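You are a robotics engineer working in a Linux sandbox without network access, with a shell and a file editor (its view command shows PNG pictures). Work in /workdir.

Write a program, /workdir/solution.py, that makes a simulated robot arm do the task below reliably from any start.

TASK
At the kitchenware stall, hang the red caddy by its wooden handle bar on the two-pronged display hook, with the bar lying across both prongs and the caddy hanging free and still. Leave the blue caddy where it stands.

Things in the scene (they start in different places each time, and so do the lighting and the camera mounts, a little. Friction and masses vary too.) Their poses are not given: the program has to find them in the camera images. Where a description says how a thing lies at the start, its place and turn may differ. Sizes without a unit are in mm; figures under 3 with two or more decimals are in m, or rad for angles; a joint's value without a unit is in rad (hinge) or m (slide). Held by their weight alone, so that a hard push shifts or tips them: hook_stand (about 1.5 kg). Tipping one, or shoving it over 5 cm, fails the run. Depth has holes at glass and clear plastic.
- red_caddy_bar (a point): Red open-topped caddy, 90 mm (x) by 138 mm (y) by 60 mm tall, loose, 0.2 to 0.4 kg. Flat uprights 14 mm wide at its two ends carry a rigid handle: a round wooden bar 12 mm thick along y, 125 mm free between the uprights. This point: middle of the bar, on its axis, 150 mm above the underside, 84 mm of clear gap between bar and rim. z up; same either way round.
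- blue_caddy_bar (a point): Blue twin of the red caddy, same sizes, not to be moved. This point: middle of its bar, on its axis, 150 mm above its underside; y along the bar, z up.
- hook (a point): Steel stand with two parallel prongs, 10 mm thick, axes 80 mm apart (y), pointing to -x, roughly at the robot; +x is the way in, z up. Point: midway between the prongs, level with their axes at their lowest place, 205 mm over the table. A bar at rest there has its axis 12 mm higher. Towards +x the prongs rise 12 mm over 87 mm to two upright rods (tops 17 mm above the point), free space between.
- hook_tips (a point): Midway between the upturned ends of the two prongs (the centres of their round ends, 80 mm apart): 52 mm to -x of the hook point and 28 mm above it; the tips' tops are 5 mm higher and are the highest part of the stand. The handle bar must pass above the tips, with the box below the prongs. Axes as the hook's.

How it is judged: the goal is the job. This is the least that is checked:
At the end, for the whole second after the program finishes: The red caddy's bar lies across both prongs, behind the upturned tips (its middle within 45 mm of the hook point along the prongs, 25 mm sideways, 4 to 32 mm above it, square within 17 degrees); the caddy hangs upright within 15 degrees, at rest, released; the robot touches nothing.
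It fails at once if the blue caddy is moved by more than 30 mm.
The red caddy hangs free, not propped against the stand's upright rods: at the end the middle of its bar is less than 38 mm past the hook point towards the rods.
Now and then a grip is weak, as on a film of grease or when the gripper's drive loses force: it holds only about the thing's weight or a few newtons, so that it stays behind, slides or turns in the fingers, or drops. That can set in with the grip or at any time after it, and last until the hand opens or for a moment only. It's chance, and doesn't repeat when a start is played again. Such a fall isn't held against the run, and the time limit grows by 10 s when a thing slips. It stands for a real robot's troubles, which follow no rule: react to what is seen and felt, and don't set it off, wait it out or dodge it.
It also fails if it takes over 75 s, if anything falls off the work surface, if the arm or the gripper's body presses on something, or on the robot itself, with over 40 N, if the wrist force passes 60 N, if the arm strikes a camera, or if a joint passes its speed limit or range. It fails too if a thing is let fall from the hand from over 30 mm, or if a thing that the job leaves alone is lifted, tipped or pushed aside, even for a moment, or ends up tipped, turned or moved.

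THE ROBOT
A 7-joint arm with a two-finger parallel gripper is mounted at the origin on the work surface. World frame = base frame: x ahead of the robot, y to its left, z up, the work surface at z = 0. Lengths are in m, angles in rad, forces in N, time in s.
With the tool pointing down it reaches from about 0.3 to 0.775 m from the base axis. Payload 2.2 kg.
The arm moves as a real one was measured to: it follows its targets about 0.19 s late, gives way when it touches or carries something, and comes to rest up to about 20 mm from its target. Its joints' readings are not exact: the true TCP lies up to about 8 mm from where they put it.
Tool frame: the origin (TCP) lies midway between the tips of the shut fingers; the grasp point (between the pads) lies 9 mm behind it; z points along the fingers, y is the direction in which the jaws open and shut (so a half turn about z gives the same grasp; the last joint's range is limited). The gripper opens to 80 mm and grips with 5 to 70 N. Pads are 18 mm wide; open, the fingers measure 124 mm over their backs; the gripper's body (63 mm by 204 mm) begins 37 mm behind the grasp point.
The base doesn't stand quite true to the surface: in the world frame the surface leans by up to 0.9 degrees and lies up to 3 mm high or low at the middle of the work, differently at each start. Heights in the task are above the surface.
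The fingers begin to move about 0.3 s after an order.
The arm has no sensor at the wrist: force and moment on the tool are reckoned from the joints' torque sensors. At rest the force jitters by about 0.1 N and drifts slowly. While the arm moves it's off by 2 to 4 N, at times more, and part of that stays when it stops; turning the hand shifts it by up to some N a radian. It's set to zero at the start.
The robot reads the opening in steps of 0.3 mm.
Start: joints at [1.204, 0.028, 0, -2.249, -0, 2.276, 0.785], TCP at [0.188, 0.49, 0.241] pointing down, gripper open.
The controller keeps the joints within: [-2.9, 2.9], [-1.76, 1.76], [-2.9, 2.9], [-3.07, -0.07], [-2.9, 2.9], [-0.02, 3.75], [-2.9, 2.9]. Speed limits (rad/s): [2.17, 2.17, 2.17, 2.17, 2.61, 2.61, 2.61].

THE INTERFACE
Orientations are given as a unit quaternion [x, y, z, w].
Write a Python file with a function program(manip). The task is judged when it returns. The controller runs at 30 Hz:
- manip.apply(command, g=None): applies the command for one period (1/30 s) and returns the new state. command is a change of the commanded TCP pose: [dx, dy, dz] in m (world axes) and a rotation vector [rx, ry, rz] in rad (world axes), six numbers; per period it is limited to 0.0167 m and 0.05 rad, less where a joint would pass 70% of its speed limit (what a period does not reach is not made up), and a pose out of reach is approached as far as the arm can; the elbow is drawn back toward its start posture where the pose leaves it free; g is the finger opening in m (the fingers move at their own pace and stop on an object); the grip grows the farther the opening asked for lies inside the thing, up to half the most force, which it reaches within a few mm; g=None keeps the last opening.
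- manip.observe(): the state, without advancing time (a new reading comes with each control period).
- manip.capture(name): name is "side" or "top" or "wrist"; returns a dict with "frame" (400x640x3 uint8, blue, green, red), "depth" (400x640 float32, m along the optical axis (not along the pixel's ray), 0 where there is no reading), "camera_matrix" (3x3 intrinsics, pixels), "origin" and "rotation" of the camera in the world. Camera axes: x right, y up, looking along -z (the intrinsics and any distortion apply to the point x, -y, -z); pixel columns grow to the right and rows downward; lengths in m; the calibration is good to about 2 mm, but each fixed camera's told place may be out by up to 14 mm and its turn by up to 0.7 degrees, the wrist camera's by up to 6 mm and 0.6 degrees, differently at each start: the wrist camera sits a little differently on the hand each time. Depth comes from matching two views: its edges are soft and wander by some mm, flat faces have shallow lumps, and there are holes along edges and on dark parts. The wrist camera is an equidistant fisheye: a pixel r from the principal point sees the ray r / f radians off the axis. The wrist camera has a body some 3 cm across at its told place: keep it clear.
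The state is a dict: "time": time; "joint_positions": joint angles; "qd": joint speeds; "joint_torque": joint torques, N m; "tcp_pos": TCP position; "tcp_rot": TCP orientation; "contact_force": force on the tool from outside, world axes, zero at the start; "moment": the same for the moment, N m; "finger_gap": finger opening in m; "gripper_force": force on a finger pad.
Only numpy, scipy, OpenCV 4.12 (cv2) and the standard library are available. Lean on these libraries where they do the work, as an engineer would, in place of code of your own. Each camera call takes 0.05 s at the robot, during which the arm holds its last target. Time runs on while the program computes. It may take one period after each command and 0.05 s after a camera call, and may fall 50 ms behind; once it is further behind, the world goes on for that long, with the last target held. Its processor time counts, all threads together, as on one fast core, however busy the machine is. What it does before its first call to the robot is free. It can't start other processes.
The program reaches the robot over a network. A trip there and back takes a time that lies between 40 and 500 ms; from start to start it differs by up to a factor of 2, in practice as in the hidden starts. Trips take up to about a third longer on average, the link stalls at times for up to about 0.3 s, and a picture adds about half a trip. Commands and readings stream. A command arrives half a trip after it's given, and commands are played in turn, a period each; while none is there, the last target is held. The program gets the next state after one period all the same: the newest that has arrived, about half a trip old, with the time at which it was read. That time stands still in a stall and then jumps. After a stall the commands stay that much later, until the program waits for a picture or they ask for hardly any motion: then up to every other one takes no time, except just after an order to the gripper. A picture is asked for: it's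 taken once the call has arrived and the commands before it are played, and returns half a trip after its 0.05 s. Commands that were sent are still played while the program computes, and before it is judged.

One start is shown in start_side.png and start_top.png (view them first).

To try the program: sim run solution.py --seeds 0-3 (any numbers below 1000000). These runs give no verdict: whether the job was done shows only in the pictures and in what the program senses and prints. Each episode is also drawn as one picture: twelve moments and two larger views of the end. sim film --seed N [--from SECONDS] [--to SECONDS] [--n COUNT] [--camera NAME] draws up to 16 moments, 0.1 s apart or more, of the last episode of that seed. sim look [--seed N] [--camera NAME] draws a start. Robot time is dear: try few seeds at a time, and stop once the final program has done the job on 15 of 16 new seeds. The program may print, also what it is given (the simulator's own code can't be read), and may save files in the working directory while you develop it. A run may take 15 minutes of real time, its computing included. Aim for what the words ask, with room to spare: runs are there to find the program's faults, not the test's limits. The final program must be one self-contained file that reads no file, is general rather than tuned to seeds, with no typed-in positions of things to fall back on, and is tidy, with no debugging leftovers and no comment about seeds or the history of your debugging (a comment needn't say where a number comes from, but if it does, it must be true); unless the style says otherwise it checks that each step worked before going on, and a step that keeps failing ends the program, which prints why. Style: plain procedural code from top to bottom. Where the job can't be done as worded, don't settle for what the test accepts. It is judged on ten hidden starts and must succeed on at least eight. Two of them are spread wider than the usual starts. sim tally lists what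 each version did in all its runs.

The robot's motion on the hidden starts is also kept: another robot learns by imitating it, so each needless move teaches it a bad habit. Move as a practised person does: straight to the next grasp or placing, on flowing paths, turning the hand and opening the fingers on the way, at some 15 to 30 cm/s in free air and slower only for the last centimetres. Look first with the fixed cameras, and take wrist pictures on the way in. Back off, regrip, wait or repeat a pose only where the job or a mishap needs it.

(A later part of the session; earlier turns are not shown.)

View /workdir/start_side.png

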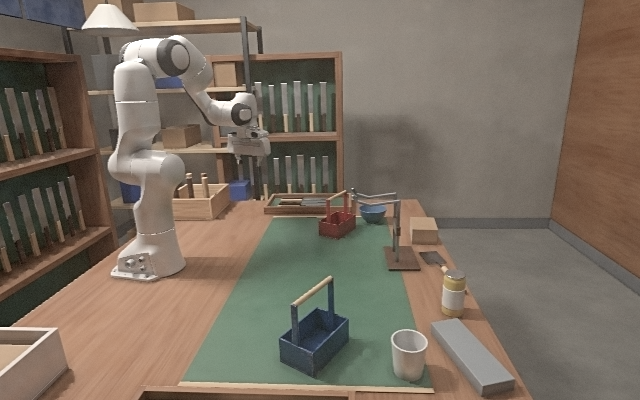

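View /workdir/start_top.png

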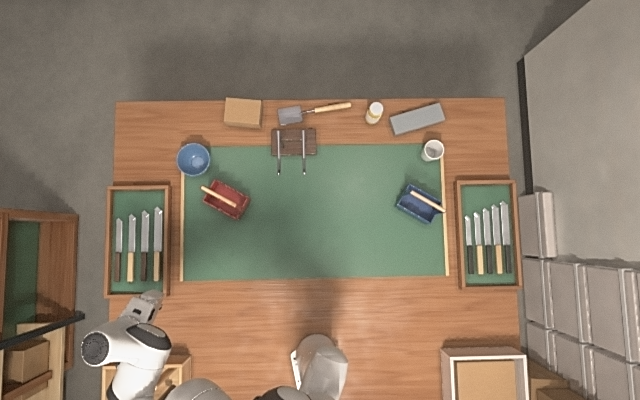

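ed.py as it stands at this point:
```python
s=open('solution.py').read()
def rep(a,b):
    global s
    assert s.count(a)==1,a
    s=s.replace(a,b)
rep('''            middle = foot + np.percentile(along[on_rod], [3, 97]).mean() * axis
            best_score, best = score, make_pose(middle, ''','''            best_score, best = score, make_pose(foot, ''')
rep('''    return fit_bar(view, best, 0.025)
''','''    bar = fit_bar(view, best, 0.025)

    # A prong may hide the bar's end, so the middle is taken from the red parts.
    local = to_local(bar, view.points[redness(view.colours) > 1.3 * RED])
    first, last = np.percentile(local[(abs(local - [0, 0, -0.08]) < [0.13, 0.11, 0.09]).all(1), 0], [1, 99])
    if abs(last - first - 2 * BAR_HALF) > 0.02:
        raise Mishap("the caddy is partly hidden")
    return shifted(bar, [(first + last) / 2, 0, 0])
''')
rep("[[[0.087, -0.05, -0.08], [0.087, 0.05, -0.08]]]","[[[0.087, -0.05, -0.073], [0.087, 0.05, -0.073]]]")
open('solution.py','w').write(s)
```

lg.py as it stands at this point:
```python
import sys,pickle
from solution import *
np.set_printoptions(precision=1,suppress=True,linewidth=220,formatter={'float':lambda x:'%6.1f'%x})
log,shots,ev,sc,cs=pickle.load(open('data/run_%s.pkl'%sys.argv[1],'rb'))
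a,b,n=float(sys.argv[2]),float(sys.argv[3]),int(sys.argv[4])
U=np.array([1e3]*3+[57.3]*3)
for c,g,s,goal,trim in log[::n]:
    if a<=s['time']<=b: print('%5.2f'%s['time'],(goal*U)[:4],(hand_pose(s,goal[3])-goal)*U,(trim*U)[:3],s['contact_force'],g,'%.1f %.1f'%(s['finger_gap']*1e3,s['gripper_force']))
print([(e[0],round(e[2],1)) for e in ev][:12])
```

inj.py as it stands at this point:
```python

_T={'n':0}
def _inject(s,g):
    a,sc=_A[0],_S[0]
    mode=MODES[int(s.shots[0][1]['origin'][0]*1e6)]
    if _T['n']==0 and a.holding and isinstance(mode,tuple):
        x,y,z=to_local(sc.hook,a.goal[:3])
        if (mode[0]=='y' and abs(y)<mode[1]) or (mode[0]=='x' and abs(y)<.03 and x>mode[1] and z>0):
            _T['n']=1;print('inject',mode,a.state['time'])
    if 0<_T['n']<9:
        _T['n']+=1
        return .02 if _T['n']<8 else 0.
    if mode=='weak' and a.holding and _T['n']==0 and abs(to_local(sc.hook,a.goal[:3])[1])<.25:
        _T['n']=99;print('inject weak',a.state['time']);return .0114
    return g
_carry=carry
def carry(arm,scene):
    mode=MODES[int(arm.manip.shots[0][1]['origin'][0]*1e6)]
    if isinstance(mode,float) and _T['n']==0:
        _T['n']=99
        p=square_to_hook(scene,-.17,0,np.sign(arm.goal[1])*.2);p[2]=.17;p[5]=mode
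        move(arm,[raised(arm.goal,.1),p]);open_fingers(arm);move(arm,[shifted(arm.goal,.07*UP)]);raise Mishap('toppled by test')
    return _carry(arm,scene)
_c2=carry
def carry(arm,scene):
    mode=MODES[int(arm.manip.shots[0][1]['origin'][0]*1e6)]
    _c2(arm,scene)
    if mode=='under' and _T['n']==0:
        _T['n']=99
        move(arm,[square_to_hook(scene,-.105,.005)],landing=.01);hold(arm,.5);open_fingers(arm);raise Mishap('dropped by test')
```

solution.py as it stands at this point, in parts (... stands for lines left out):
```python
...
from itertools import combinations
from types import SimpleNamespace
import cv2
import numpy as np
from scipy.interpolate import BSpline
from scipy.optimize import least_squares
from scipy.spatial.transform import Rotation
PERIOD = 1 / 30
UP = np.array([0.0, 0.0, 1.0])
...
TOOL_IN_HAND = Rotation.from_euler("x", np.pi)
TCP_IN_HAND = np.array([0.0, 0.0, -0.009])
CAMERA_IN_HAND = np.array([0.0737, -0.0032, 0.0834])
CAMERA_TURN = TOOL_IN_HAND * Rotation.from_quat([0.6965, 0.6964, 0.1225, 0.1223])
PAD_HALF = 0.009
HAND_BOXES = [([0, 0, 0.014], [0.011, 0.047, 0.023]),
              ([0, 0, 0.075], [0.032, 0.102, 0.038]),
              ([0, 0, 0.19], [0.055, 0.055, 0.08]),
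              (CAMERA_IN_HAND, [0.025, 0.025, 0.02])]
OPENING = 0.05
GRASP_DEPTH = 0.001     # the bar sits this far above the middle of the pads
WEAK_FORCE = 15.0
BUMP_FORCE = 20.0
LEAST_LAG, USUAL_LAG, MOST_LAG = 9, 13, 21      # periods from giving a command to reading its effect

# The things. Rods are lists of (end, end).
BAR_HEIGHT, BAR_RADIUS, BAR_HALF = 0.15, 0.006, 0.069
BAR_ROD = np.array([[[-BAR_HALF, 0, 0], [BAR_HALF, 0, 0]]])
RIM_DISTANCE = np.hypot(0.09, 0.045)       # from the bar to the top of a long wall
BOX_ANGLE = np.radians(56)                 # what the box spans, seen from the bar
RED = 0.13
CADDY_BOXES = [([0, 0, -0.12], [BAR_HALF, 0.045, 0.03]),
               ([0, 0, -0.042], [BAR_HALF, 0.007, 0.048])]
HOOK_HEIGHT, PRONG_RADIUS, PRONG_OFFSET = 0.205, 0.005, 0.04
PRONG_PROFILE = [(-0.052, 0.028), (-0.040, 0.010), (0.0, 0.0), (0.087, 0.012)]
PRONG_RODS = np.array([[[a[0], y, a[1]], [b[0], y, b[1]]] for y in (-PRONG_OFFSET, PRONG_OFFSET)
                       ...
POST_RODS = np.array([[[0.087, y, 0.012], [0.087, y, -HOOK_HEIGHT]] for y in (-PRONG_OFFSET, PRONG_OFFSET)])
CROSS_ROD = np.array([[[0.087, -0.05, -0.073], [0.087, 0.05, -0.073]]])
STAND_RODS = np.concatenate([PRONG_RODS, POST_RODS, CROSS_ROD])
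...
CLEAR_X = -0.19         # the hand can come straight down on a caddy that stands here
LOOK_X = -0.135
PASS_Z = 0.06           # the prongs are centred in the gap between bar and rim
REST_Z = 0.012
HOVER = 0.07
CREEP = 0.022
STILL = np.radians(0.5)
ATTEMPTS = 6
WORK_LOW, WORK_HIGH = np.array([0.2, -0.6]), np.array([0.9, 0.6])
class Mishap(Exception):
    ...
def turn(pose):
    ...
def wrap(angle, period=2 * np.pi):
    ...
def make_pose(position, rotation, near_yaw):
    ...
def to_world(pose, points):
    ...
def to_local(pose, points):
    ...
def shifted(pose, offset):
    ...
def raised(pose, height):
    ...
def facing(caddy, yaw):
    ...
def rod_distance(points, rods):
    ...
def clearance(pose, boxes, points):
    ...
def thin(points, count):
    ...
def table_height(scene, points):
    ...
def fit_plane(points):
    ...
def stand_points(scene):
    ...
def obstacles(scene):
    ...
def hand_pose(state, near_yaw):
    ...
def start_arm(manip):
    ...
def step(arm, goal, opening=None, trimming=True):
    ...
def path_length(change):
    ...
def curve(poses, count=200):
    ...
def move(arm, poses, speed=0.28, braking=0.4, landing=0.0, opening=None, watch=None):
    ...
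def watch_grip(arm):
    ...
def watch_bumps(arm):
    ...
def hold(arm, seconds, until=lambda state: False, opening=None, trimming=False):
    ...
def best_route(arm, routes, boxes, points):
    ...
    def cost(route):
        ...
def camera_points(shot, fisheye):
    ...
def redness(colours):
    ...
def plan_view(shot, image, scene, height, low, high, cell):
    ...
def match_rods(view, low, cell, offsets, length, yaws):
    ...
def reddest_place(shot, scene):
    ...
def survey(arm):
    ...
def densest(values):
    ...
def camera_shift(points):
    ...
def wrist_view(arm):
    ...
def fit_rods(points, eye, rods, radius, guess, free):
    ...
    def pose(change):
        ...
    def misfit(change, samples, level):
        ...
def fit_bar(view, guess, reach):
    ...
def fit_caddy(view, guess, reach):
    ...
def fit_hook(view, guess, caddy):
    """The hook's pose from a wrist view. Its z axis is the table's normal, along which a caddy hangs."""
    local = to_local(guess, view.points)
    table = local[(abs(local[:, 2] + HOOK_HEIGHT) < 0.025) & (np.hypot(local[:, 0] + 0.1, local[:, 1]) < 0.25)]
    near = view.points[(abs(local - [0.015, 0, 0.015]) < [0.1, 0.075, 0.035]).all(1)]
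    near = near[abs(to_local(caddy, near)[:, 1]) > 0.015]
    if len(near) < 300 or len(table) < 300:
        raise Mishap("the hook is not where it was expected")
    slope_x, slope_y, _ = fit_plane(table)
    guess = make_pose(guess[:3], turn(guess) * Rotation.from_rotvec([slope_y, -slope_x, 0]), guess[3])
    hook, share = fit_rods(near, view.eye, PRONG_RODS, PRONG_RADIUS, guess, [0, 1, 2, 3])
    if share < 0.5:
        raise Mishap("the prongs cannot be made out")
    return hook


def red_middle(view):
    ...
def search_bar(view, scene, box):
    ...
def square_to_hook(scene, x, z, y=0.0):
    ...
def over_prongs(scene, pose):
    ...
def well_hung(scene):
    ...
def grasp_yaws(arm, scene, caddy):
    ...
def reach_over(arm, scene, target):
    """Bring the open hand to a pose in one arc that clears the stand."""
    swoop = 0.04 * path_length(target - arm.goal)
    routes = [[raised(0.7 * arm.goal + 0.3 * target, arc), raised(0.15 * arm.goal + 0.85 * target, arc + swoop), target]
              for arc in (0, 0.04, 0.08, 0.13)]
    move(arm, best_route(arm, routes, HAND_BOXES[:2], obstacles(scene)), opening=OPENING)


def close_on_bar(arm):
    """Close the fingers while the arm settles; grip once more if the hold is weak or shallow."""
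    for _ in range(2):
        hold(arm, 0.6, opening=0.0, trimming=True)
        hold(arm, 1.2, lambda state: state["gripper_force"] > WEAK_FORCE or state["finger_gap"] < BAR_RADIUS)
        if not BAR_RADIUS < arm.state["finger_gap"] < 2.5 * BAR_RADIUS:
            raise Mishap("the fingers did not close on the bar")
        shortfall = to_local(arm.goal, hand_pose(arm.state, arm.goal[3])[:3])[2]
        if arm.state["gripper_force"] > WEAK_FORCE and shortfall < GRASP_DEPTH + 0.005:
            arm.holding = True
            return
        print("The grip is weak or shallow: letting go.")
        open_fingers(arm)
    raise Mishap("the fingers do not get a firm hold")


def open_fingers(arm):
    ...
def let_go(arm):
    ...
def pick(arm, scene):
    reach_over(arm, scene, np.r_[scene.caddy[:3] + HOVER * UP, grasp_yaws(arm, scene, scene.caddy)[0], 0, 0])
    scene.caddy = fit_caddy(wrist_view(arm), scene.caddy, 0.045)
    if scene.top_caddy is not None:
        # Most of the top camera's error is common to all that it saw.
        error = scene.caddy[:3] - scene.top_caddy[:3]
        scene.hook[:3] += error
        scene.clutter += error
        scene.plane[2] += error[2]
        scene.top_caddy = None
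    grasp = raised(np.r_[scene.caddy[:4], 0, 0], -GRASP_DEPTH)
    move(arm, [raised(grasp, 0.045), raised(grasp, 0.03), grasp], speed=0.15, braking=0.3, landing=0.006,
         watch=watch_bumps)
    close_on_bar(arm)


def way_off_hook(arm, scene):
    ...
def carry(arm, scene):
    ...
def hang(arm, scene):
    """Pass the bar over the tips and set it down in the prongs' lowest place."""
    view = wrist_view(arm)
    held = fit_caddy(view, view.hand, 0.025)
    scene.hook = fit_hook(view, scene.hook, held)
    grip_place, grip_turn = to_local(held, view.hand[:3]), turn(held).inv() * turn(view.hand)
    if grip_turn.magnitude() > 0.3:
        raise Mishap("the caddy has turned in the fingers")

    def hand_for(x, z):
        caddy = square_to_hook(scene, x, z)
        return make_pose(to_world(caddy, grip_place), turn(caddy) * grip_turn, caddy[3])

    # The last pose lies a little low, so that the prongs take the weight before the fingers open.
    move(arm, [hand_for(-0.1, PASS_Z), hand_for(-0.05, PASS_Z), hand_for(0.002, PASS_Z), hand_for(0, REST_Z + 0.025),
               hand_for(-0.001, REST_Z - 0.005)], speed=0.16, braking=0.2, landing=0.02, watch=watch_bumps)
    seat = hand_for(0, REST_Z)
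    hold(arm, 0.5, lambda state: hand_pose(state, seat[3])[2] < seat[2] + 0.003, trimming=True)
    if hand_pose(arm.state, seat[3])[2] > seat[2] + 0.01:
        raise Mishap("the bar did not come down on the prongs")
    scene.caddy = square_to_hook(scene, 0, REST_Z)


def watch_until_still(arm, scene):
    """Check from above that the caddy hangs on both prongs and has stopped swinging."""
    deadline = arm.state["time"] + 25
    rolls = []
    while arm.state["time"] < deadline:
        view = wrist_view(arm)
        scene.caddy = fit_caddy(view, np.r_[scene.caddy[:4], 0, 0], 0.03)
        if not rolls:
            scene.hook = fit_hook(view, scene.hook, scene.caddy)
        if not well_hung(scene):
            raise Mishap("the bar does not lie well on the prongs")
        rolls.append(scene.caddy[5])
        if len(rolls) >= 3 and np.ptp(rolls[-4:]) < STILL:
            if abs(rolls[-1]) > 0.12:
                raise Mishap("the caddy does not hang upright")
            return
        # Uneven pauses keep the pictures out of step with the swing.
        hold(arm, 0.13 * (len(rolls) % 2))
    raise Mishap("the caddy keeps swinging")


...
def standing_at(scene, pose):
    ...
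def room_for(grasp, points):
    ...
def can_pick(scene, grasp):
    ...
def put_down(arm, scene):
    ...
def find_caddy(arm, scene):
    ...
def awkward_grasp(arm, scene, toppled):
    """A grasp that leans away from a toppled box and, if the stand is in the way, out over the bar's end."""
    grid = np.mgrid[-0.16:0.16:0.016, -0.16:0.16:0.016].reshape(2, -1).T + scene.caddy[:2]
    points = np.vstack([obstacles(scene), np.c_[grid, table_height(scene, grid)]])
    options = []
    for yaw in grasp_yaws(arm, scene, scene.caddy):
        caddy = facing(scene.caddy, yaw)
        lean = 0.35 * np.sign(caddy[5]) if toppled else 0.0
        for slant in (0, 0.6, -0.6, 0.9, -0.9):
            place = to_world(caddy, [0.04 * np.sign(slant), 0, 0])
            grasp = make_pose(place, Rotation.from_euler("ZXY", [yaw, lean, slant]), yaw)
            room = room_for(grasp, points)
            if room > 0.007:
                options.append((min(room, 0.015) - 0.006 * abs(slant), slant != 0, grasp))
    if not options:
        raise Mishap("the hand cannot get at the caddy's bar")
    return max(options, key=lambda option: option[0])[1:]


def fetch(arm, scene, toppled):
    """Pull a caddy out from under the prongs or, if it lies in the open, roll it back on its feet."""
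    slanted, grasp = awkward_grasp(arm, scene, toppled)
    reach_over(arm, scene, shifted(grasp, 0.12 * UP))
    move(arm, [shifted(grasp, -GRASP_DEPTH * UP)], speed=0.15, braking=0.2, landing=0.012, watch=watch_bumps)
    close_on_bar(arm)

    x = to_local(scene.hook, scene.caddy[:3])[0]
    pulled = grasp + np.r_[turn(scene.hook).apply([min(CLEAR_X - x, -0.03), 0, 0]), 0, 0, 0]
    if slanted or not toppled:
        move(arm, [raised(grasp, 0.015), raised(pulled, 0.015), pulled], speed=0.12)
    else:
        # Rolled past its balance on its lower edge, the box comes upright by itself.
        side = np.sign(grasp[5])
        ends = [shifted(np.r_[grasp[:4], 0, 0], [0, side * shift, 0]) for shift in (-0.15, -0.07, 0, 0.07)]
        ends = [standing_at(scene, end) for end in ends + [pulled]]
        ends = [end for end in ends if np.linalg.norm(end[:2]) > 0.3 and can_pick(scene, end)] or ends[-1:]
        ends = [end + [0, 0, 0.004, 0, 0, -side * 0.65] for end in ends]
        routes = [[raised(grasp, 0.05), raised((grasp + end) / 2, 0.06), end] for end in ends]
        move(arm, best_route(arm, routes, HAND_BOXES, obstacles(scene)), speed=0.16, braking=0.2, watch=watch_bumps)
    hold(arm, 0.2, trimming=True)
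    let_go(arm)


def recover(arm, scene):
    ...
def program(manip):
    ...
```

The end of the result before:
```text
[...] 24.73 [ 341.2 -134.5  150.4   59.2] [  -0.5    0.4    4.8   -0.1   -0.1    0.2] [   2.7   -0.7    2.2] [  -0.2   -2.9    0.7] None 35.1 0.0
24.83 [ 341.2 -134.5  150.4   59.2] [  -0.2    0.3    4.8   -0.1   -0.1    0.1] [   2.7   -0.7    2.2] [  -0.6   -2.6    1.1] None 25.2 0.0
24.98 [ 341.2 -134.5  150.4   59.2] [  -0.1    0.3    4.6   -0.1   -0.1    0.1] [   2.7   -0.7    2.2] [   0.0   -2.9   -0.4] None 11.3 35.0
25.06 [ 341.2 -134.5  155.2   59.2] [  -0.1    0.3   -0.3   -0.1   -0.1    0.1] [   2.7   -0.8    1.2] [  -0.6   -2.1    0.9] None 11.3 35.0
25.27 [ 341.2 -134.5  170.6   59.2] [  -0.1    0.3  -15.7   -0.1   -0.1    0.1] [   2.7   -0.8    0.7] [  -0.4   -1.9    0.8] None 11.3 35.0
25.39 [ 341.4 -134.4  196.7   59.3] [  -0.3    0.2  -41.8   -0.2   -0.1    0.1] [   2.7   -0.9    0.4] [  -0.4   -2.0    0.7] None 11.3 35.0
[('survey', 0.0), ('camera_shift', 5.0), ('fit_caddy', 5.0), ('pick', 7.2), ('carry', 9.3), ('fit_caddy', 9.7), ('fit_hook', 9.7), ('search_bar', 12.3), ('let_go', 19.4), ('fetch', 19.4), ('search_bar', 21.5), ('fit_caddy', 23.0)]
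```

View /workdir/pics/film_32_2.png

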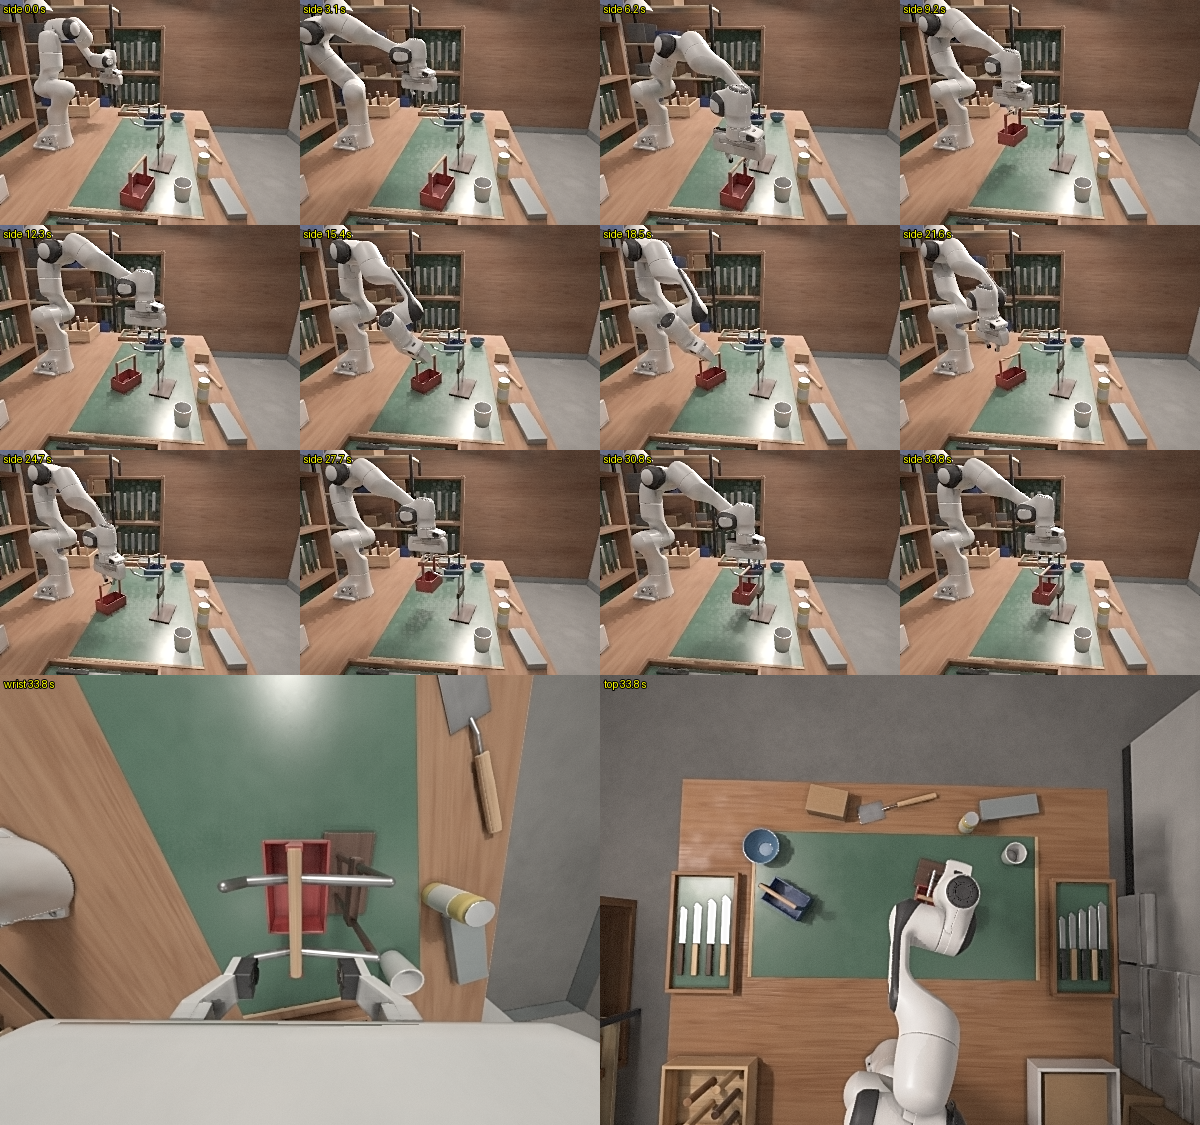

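```bash
cd /workdir; cat > ed.py <<'E'
s=open('solution.py').read()
def rep(a,b):
    global s
    assert s.count(a)==1,a
    s=s.replace(a,b)
rep('''        hold(arm, 0.6, opening=0.0, trimming=True)
        hold(arm, 1.2, lambda''','''        hold(arm, 1.5, lambda state: state["finger_gap"] < 2.5 * BAR_RADIUS, opening=0.0, trimming=True)
        hold(arm, 0.3, lambda''')
rep('''            if room > 0.007:''','''            if room > 0.007 and np.linalg.norm(to_world(grasp, 0.2 * UP)[:2]) < REACH:''')
rep("OPENING = 0.05\n","REACH = 0.775\nOPENING = 0.05\n")
rep('''    view = wrist_view(arm)
    box = red_middle(view)
    if box is not None and''','''    view = wrist_view(arm)
    if path_length(view.hand - arm.goal) > 0.025:
        # What the arm could not reach is not made up, so the commands start afresh from where it is.
        arm.goal, arm.sent, arm.trim = view.hand, view.hand, np.zeros(6)
        arm.history = [(view.hand, view.hand)] * MOST_LAG
    box = red_middle(view)
    if box is not None and''')
open('solution.py','w').write(s)
s=open('inj.py').read()
rep("p[2]=.17;p[5]=mode","p[2]=.14;p[5]=mode;p[3]=.1 if abs(mode)<1.33 else .9")
open('inj.py','w').write(s)
E
python3 ed.py
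(cat solution.py wrap.py inj.py; echo "MODES={453288:1.3,440018:-1.3,478046:1.35,435311:('y',.12),459149:('y',.25)}") > dev.py; sim run dev.py --seeds 0,3,5,6,9 | grep -v ' rest '
```

```text
seed 0: ran (34.44 s, 0.55 s of it while the program computed)
  peaks (forces smoothed over 0.04 s; joint_speed as a share of its limit): {'wrist_N': 5.26, 'joint_speed': 0.39}
  printed:
    camshift [ 3.42  3.8  -1.7 ]
    4.4 caddy [ 0.46 -0.32  0.15] [45.42  0.91 -0.06] corr [ -6.55 -11.08   3.17]
    Mishap at 10.1 s: toppled by test.
    15.3 found [0.37 0.01 0.16] [ 6.43 -0.66  2.3 ] hookframe [-212.62  -96.48  -55.52]
    16.6 caddy [0.36 0.02 0.16] [ 6.71 -0.54 -0.22] corr [-2.02  2.64 -0.47]
    Mishap at 19.6 s: the bar slipped out of the fingers.
    20.4 found [0.37 0.01 0.16] [ 6.39 -0.48  1.47] hookframe [-212.75  -96.95  -56.09]
    21.9 caddy [0.36 0.02 0.16] [ 5.78 -0.76 -0.25] corr [-1.77  1.08 -0.15]
    26.9 held [-0.25  0.65 -1.76] [ 0.24 -0.71  0.2 ]
    26.9 hook [0.6  0.06 0.21] -15.6 corr [5.88 8.15 1.51] 0.4
    31.8 hook [0.6  0.05 0.21] -15.6 corr [-1.   -5.52 -1.37] 0.1
    The red caddy hangs still on the hook.
    id 453288 min force 4.810361266136169
seed 3: ran (21.88 s, 0.55 s of it while the program computed)
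  peaks (forces smoothed over 0.04 s; joint_speed as a share of its limit): {'wrist_N': 5.82, 'joint_speed': 0.45}
  printed:
    camshift [-0.01  1.49 -1.96]
    4.8 caddy [ 0.6  -0.39  0.15] [143.92   1.27   1.24] corr [-1.47 -1.37 -1.38]
    inject ('y', 0.12) 8.2
    Mishap at 8.9 s: the grip has gone weak.
    Mishap at 9.1 s: the bar slipped out of the fingers.
    10.2 found [ 0.47 -0.13  0.15] [116.09   1.71  -0.91] hookframe [-177.53  -22.15  -57.48]
    11.7 caddy [ 0.47 -0.13  0.15] [116.29   1.81  -0.63] corr [ 0.79  0.17 -0.16]
    15.5 held [ 4.03 -0.03 -3.37] [-0.07  1.33 -1.13]
    15.5 hook [ 0.64 -0.09  0.21] 3.7 corr [0.62 3.78 0.78] -0.3
    19.6 hook [ 0.64 -0.09  0.21] 3.8 corr [ 0.44 -4.55  0.04] 0.1
    The red caddy hangs still on the hook.
    id 435311 min force 0.0
seed 5: ran (35.43 s, 0.68 s of it while the program computed)
  peaks (forces smoothed over 0.04 s; joint_speed as a share of its limit): {'wrist_N': 4.67, 'joint_speed': 0.44}
  printed:
    camshift [-3.08  2.39  3.45]
    2.9 caddy [0.51 0.35 0.16] [-10.9   -1.49   0.39] corr [-1.56 -0.95  5.08]
    Mishap at 8.2 s: toppled by test.
    13.4 found [0.45 0.09 0.15] [ 5.2  -1.13 -5.11] hookframe [-131.35   38.04  -55.88]
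    21.9 fetched
    23.3 found [0.4  0.09 0.15] [185.4    0.94  -3.16] hookframe [-187.05   32.32  -55.45]
    24.4 caddy [0.4  0.1  0.15] [185.71   0.9    0.31] corr [0.94 2.03 0.24]
    29.1 held [ 1.49 -0.29 -4.56] [-0.11  1.17 -0.42]
    29.1 hook [0.58 0.03 0.21] -6.6 corr [ 4.74 -1.88  2.32] 1.4
    33.2 hook [0.58 0.03 0.21] -6.8 corr [-1.82 -3.44 -2.98] -0.2
    The red caddy hangs still on the hook.
    id 440018 min force 24.346571266651154
seed 6: ran (70.05 s, 1.34 s of it while the program computed)
  peaks (forces smoothed over 0.04 s; joint_speed as a share of its limit): {'wrist_N': 7.09, 'joint_speed': 0.53}
  printed:
    camshift [ 0.14  3.12 -4.19]
    2.8 caddy [0.51 0.37 0.16] [29.07 -0.37 -0.6 ] corr [11.11  1.71  8.21]
    Mishap at 8.2 s: toppled by test.
    14.0 found [0.33 0.33 0.16] [38.65 -0.33 -1.39] hookframe [-251.66  307.84  -54.71]
    15.5 caddy [0.33 0.33 0.16] [38.8  -0.26 -0.25] corr [-4.06 -0.35 -0.63]
    20.1 held [-0.21  0.13 -2.29] [ 0.41 -0.01  0.3 ]
    20.1 hook [ 0.56 -0.03  0.21] 23.1 corr [ -1.49 -30.91  -1.18] 27.1
    24.9 hook [ 0.55 -0.03  0.21] 21.5 corr [-7.96 -6.86 -2.34] -1.5
    Mishap at 24.9 s: the bar does not lie well on the prongs.
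    26.0 found [ 0.54 -0.02  0.18] [113.03  35.35   3.  ] hookframe [ -1.06  18.37 -26.47]
    Mishap at 30.3 s: the fingers did not close on the bar.
    34.7 found [0.58 0.05 0.18] [78.91 48.17  0.04] hookframe [ 61.41  69.34 -30.93]
    Mishap at 34.7 s: the caddy lies on its end.
    35.6 found [0.59 0.05 0.18] [71.54 43.9  -4.06] hookframe [ 67.98  70.67 -30.03]
    Mishap at 40.2 s: the fingers did not close on the bar.
    44.6 found [0.59 0.06 0.2 ] [69.73 24.94 -0.15] hookframe [ 76.66  74.9  -12.44]
    53.0 fetched
    57.0 found [ 0.32 -0.1   0.16] [59.98  1.45 -0.16] hookframe [-234.96   25.92  -54.66]
    58.3 caddy [ 0.32 -0.1   0.16] [60.52  1.36 -0.36] corr [-1.25  0.96  0.12]
    62.4 held [ 4.95  0.15 -3.58] [0.23 1.02 0.09]
    62.4 hook [ 0.54 -0.05  0.21] 1.8 corr [ -4.26 -17.85  -0.03] -19.7
    67.0 hook [ 0.55 -0.06  0.21] 2.1 corr [ 1.55 -3.97  0.12] 0.3
    The red caddy hangs still on the hook.
    id 478046 min force 0.0
seed 9: ran (24.18 s, 0.62 s of it while the program computed)
  peaks (forces smoothed over 0.04 s; joint_speed as a share of its limit): {'wrist_N': 5.54, 'joint_speed': 0.34}
  printed:
    camshift [ 0.64  3.21 -1.31]
    2.8 caddy [0.6  0.32 0.15] [79.84  0.66 -1.13] corr [-7.13 -9.    6.48]
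    Mishap at 5.1 s: the grip has gone weak.
    Mishap at 5.4 s: the bar slipped out of the fingers.
    6.7 found [0.61 0.32 0.15] [80.25  0.64  1.06] hookframe [-55.23 435.28 -56.89]
    7.3 caddy [0.6  0.31 0.15] [80.55  0.54 -0.96] corr [-0.52 -2.82  0.04]
    inject ('y', 0.25) 10.4167
    Mishap at 11.0 s: the grip has gone weak.
    Mishap at 11.3 s: the bar slipped out of the fingers.
    12.5 found [0.53 0.06 0.15] [97.64  1.28 -3.33] hookframe [-165.78  187.49  -58.05]
    14.0 caddy [0.53 0.06 0.15] [97.78  1.14 -0.04] corr [3.16 1.67 2.48]
    17.8 held [ 3.61 -0.2  -0.33] [0.31 0.96 0.  ]
    17.8 hook [ 0.71 -0.11  0.21] 10.7 corr [-7.32 -2.66  0.4 ] 2.7
    22.0 hook [ 0.71 -0.11  0.21] 10.2 corr [-1.14 -4.76 -0.98] -0.5
    The red caddy hangs still on the hook.
    id 459149 min force 0.0
seed 0 drawn, picture: /workdir/pics/film_37_0.png
seed 3 drawn, picture: /workdir/pics/film_37_3.png
seed 5 drawn, picture: /workdir/pics/film_37_5.png
seed 6 drawn, picture: /workdir/pics/film_37_6.png
seed 9 drawn, picture: /workdir/pics/film_37_9.png
5 run
```

```bash
cd /workdir; python3 lg.py 453288 18.4 19.8 3; python3 lg.py 459149 4.3 5.6 3; sim film --seed 6 --from 5 --to 27 --n 16 --camera top
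```

```bash
cd /workdir; cp $(ls -t pics/part* | head -1) a.png
```

View /workdir/a.png

View /workdir/pics/film_37_6.png

```text
18.50 [ 363.6   17.2  155.2    6.7] [   0.2    0.1    4.2   -0.0    0.1    0.0] [   1.9    0.3    0.2] [   3.9   -5.2    0.5] 0.0 30.0 0.0
18.64 [ 363.6   17.2  155.2    6.7] [   0.4    0.1    4.2   -0.0    0.1   -0.0] [   1.9    0.2   -0.4] [   3.7   -4.5    0.5] 0.0 16.0 0.4
18.73 [ 363.6   17.2  155.2    6.7] [   0.4    0.4    4.0   -0.0    0.1   -0.0] [   1.8    0.2   -0.7] [   0.8   -4.2    3.3] None 11.3 35.0
18.83 [ 363.6   17.2  160.0    6.7] [   0.5    0.4   -0.8   -0.0    0.1   -0.0] [   1.7    0.1   -1.3] [   1.8   -4.2    0.6] None 11.3 35.0
18.91 [ 363.6   17.2  170.6    6.7] [   0.5    0.4  -11.3   -0.0    0.1   -0.0] [   1.7    0.1   -1.8] [   1.9   -4.5    0.8] None 11.3 35.0
18.98 [ 363.7   17.3  187.1    6.8] [   0.4    0.3  -27.9   -0.1    0.1   -0.0] [   1.6    0.0   -2.2] [   1.7   -4.6    0.9] None 11.3 35.0
19.13 [ 364.4   17.6  209.6    7.2] [  -0.1   -0.0  -50.3   -0.6    0.0   -0.0] [   1.5   -0.0   -1.9] [   3.2   -4.6   -0.2] None 11.3 35.0
19.23 [ 367.7   19.3  234.6    9.5] [  -3.4   -1.7  -75.4   -2.8    0.0    0.0] [   1.4   -0.1   -1.6] [   4.2   -4.1   -1.6] None 11.3 25.3
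19.33 [ 374.8   23.0  250.3   14.4] [ -10.3   -5.4  -90.4   -7.8   -0.1    0.0] [   1.3   -0.1   -1.3] [   2.1   -4.8   -4.4] None 11.3 21.4
19.43 [ 382.9   27.5  258.4   20.2] [ -18.5   -9.9  -93.5  -13.5    0.1    0.1] [   1.2   -0.1   -1.3] [   3.8   -3.2   -4.3] None 10.2 22.0
19.48 [ 390.8   32.5  263.2   26.1] [ -25.9  -14.8  -92.3  -19.5    0.3    0.1] [   1.2   -0.1   -1.3] [   2.9   -3.4   -4.9] None 6.8 25.8
19.63 [ 395.8   36.1  265.3   30.1] [ -24.0  -16.1  -60.8  -22.4    0.1   -0.1] [   0.4   -0.4   -1.6] [   2.7   -2.5   -1.1] 0.05 0.3 0.0
19.73 [ 395.8   36.1  265.3   30.1] [ -18.2  -12.8  -36.8  -19.5   -0.7   -0.3] [   0.4   -0.4   -1.6] [   4.0   -2.7    1.5] 0.05 0.3 0.0
[('survey', 0.0), ('camera_shift', 4.4), ('fit_caddy', 4.4), ('pick', 6.4), ('search_bar', 15.3), ('fit_caddy', 16.6), ('pick', 18.7), ('search_bar', 20.4), ('fit_caddy', 21.9), ('pick', 24.3), ('carry', 26.3), ('fit_caddy', 26.9)]
 4.33 [ 598.9  316.0  150.4   79.8] [   1.3    3.4    1.0   -0.3   -0.3    0.8] [   0.1   -1.0    2.5] [  -1.2    0.9   -0.3] 0.0 48.4 0.0
 4.43 [ 598.9  316.0  150.4   79.8] [   1.6    3.0    0.6   -0.2   -0.3    0.7] [  -0.1   -1.4    2.5] [  -2.0    1.9   -0.8] 0.0 39.9 0.0
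 4.53 [ 598.9  316.0  150.4   79.8] [   1.8    2.6    0.1   -0.2   -0.3    0.6] [  -0.3   -1.7    2.5] [  -1.2    1.0   -0.7] 0.0 30.0 0.0
 4.62 [ 598.9  316.0  150.4   79.8] [   1.9    2.3   -0.4   -0.1   -0.3    0.6] [  -0.6   -1.9    2.6] [  -0.7   -0.2    0.2] 0.0 21.8 0.0
 4.73 [ 598.9  316.0  150.4   79.8] [   1.6    2.4   -0.9    0.1   -0.3    0.5] [  -0.8   -2.2    2.8] [  -1.3   -1.6    1.5] None 11.3 35.0
 4.83 [ 598.9  316.0  153.0   79.8] [   1.8    2.4   -3.5    0.2   -0.2    0.4] [  -0.9   -2.4    2.9] [  -1.2   -0.6    1.2] None 11.3 35.0
 4.92 [ 598.9  316.0  161.5   79.8] [   1.9    2.4  -12.1    0.3   -0.2    0.4] [  -1.1   -2.7    3.0] [  -1.0   -0.2    1.6] None 11.3 19.7
 5.03 [ 598.8  315.8  176.1   79.9] [   2.0    2.6  -26.8    0.3   -0.2    0.4] [  -1.4   -3.0    3.1] [  -1.6   -0.2    1.2] None 11.6 9.8
 5.13 [ 598.6  315.2  188.8   79.9] [   2.2    3.1  -39.2    0.4   -0.2    0.3] [  -1.6   -3.3    3.3] [  -1.2   -0.2   -2.2] None 11.6 9.7
 5.22 [ 598.6  315.2  183.7   79.9] [   3.0    3.1  -31.4    0.5   -0.3    0.1] [  -1.9   -3.6    3.3] [  -0.4    0.8   -3.5] None 11.6 9.7
 5.31 [ 598.6  315.2  173.8   79.9] [   4.5    3.5  -14.9    0.6   -0.5   -0.3] [  -2.5   -3.9    3.2] [  -0.7    0.1   -5.6] None 11.6 9.6
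 5.43 [ 598.6  315.2  168.7   79.9] [   6.1    3.9    7.5    0.7   -1.0   -0.9] [  -3.3   -4.2    3.1] [  -0.8   -0.8    0.0] 0.05 1.4 0.0
 5.53 [ 598.6  315.2  174.4   79.9] [   6.3    3.3    8.7    0.6   -1.2   -1.2] [  -4.2   -4.7    3.0] [  -1.0   -1.1   -0.8] 0.05 0.3 0.0
[('survey', 0.0), ('camera_shift', 2.8), ('fit_caddy', 2.8), ('pick', 4.7), ('search_bar', 6.7), ('fit_caddy', 7.3), ('pick', 9.2), ('search_bar', 12.5), ('fit_caddy', 14.0), ('pick', 15.9), ('carry', 17.5), ('fit_caddy', 17.8)]
picture: /workdir/pics/part_3_6.png
```

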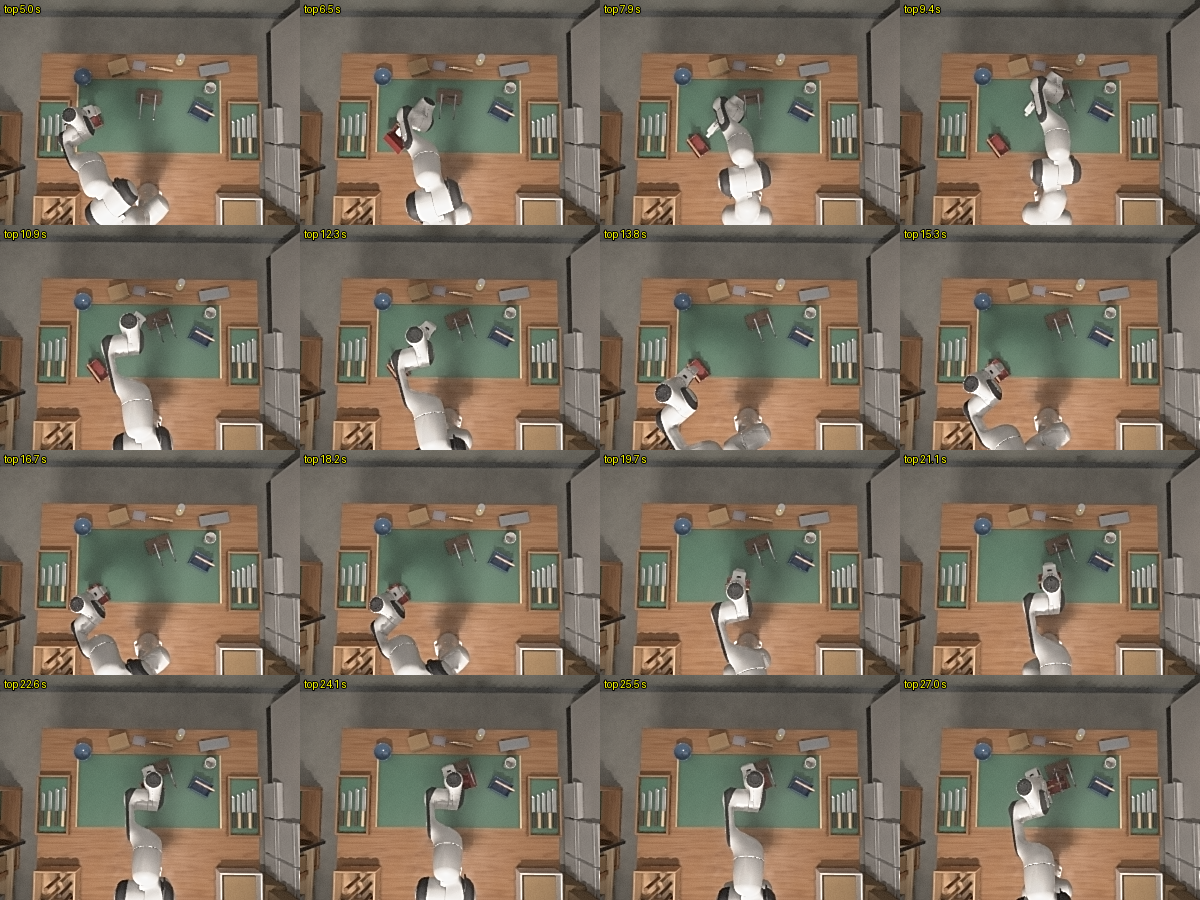

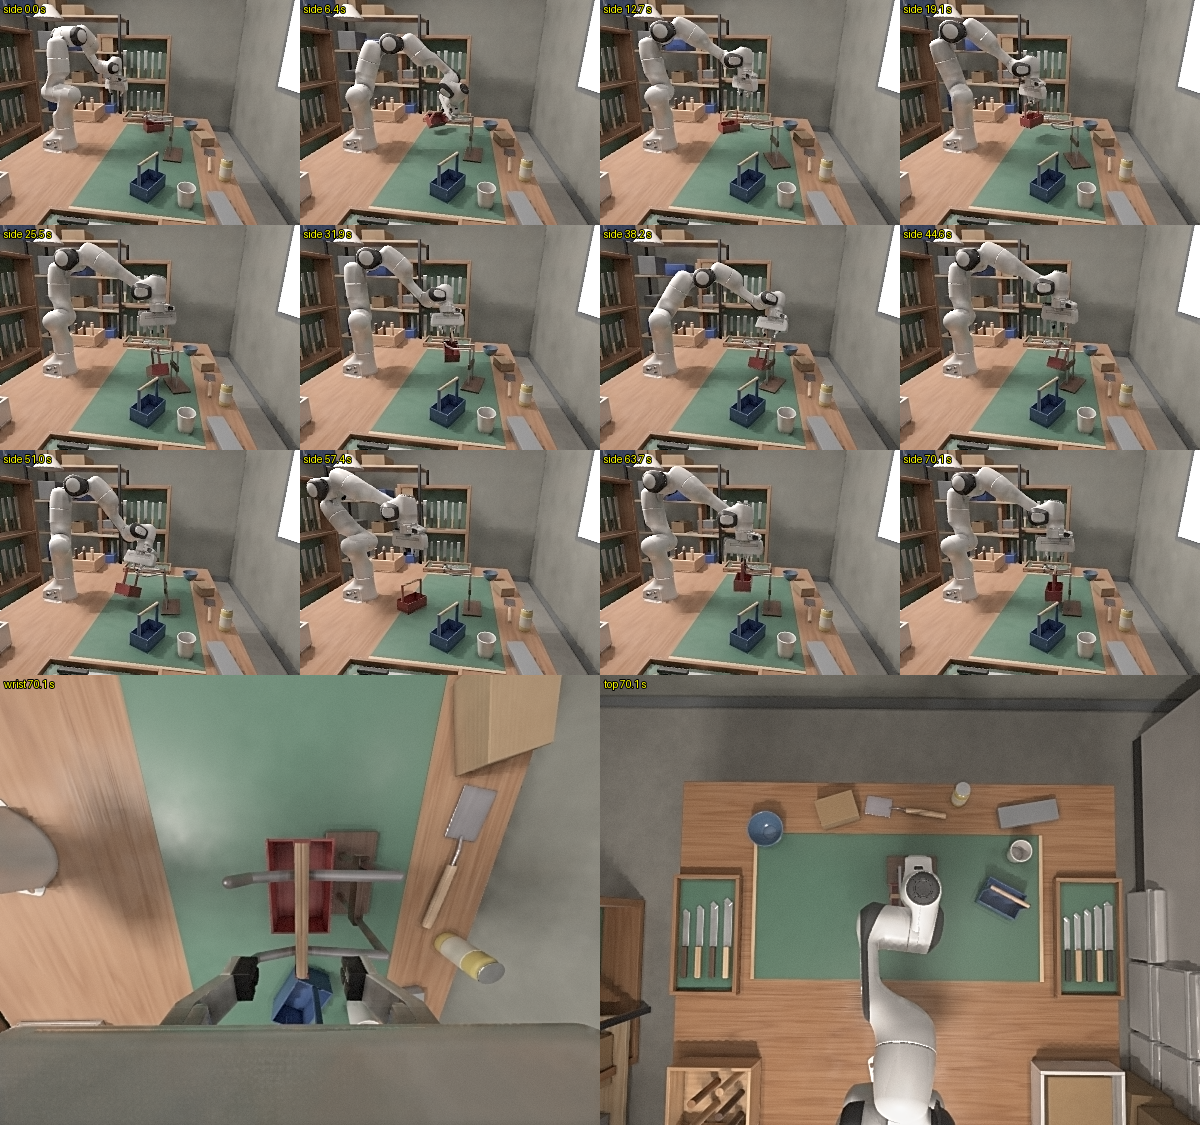

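```bash
cd /workdir; cat > ed.py <<'E'
s=open('solution.py').read()
def rep(a,b):
    global s
    assert s.count(a)==1,a
    s=s.replace(a,b)
rep('''    if share < 0.5:
        raise Mishap("the prongs''','''    left_share = np.mean(to_local(hook, near)[:, 1] > 0)
    if share < 0.5 or not 0.1 < left_share < 0.9:
        raise Mishap("the two prongs''')
rep("GRASP_DEPTH = 0.001     # the bar sits this far above the middle of the pads\n","")
rep('''def close_on_bar(arm):
''','''def sunk(grasp):
    """A grasp aimed a little deep: joint friction stops the hand short, most of all near the base."""
    depth = np.interp(np.linalg.norm(grasp[:2]), [0.35, 0.6], [0.005, 0.001])
    return shifted(grasp, -depth * UP)


def close_on_bar(arm, grasp):
''')
rep('''to_local(arm.goal, hand_pose(arm.state, arm.goal[3])[:3])[2]''','''to_local(grasp, hand_pose(arm.state, grasp[3])[:3])[2]''')
rep("shortfall < GRASP_DEPTH + 0.005","shortfall < 0.004")
rep('''    grasp = raised(np.r_[scene.caddy[:4], 0, 0], -GRASP_DEPTH)
''','''    grasp = np.r_[scene.caddy[:4], 0, 0]
''')
rep('''raised(grasp, 0.03), grasp], speed=0.15, braking=0.3, landing=0.006,
         watch=watch_bumps)
    close_on_bar(arm)''','''raised(grasp, 0.03), sunk(grasp)], speed=0.15, braking=0.3, landing=0.006,
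         watch=watch_bumps)
    close_on_bar(arm, grasp)''')
rep('''[shifted(grasp, -GRASP_DEPTH * UP)], speed=0.15, braking=0.2, landing=0.012, watch=watch_bumps)
    close_on_bar(arm)''','''[sunk(grasp)], speed=0.15, braking=0.2, landing=0.012, watch=watch_bumps)
    close_on_bar(arm, grasp)''')
open('solution.py','w').write(s)
E
python3 ed.py
cat > inj2.py <<'E'
_T={'n':0}
_carry=carry
def carry(arm,scene):
    if _T['n']==0:
        _T['n']=1
        x,y,yaw,side=MODES[int(arm.manip.shots[0][1]['origin'][0]*1e6)]
        p=standing_at(scene,np.r_[x,y,0,yaw,0,0])
        move(arm,[raised(arm.goal,.08),raised(p,.08),p])
        e=shifted(p,[0,side*.19,-.102]);e[5]=-side*.35
        m=shifted(p,[0,side*.16,0]);m[5]=-side*.35
        move(arm,[m,e],speed=.12);hold(arm,.5);open_fingers(arm);move(arm,[shifted(arm.goal,.1*UP)]);raise Mishap('toppled by test')
    return _carry(arm,scene)
E
(cat solution.py wrap.py inj2.py; echo "MODES={453288:(.45,-.15,1.2,1),435311:(.45,-.1,2.9,1),459149:(.42,.2,1.3,-1)}") > dev.py; sim run dev.py --seeds 0,3,9 | grep -v ' rest '
```

```text
seed 0: stopped at 10.56 s: the arm or the gripper's body pressed on something with over 40 N (10.56 s, 0.23 s of it while the program computed)
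  peaks (forces smoothed over 0.04 s; joint_speed as a share of its limit): {'wrist_N': 33.51, 'joint_speed': 0.7}
  printed:
    camshift [ 3.5   3.96 -1.76]
    4.5 caddy [ 0.46 -0.32  0.15] [45.45  0.81 -0.11] corr [ -6.41 -10.96   3.13]
    id 453288 min force 34.99050230719149
seed 3: ran (45.95 s, 0.72 s of it while the program computed)
  peaks (forces smoothed over 0.04 s; joint_speed as a share of its limit): {'wrist_N': 28.88, 'joint_speed': 0.67}
  printed:
    camshift [-0.01  1.49 -1.96]
    4.8 caddy [ 0.6  -0.39  0.15] [143.92   1.27   1.24] corr [-1.47 -1.37 -1.38]
    Mishap at 13.0 s: toppled by test.
    16.8 found [ 0.4  -0.28  0.04] [ 166.95    0.71 -108.44] hookframe [-253.08 -169.64 -162.21]
    26.7 fetched
    28.7 found [ 0.4  -0.22  0.16] [-13.63  -8.13  21.21] hookframe [-250.77 -113.4   -44.03]
    29.4 caddy [ 0.34 -0.18  0.15] [ 0.36  0.05 14.97] corr [-62.04  44.46 -15.93]
    Mishap at 32.0 s: the fingers did not close on the bar.
    33.5 found [ 0.45 -0.16  0.15] [14.28 -0.69 -3.42] hookframe [-191.43  -56.12  -58.42]
    34.9 caddy [ 0.46 -0.16  0.15] [14.25 -0.74 -1.04] corr [ 3.81 -1.71  0.53]
    39.5 held [-0.77 -0.05  0.83] [ 0.4  -0.74 -0.95]
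    39.5 hook [ 0.64 -0.09  0.21] 3.6 corr [1.01 3.21 0.85] -0.4
    43.6 hook [ 0.64 -0.09  0.21] 3.9 corr [ 0.14 -3.37  0.23] 0.3
    The red caddy hangs still on the hook.
    id 435311 min force 0.0
seed 9: ran (37.29 s, 0.54 s of it while the program computed)
  peaks (forces smoothed over 0.04 s; joint_speed as a share of its limit): {'wrist_N': 28.3, 'joint_speed': 0.7}
  printed:
    camshift [ 0.69  3.54 -1.38]
    2.7 caddy [0.6  0.32 0.15] [79.96  0.61 -1.13] corr [-7.63 -9.19  6.45]
    Mishap at 10.5 s: toppled by test.
    14.2 found [0.6  0.15 0.05] [ 75.     0.72 108.61] hookframe [ -84.32  274.61 -159.39]
    The grip is weak or shallow: letting go.
    23.8 fetched
    25.8 found [0.59 0.15 0.15] [73.49  0.78  0.42] hookframe [-96.82 270.97 -55.1 ]
    26.8 caddy [0.59 0.14 0.15] [73.49  0.75 -0.87] corr [-1.18 -3.79 -0.75]
    30.9 held [-1.67 -0.02 -0.8 ] [ 0.38  1.24 -1.21]
    30.9 hook [ 0.71 -0.11  0.21] 10.5 corr [-7.65 -2.93  0.27] 2.5
    35.1 hook [ 0.71 -0.11  0.21] 10.2 corr [ 0.03 -4.37 -0.71] -0.3
    The red caddy hangs still on the hook.
    id 459149 min force 0.30701257288455963
seed 0 drawn, picture: /workdir/pics/film_40_0.png
seed 3 drawn, picture: /workdir/pics/film_40_3.png
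seed 9 drawn, picture: /workdir/pics/film_40_9.png
3 run
```

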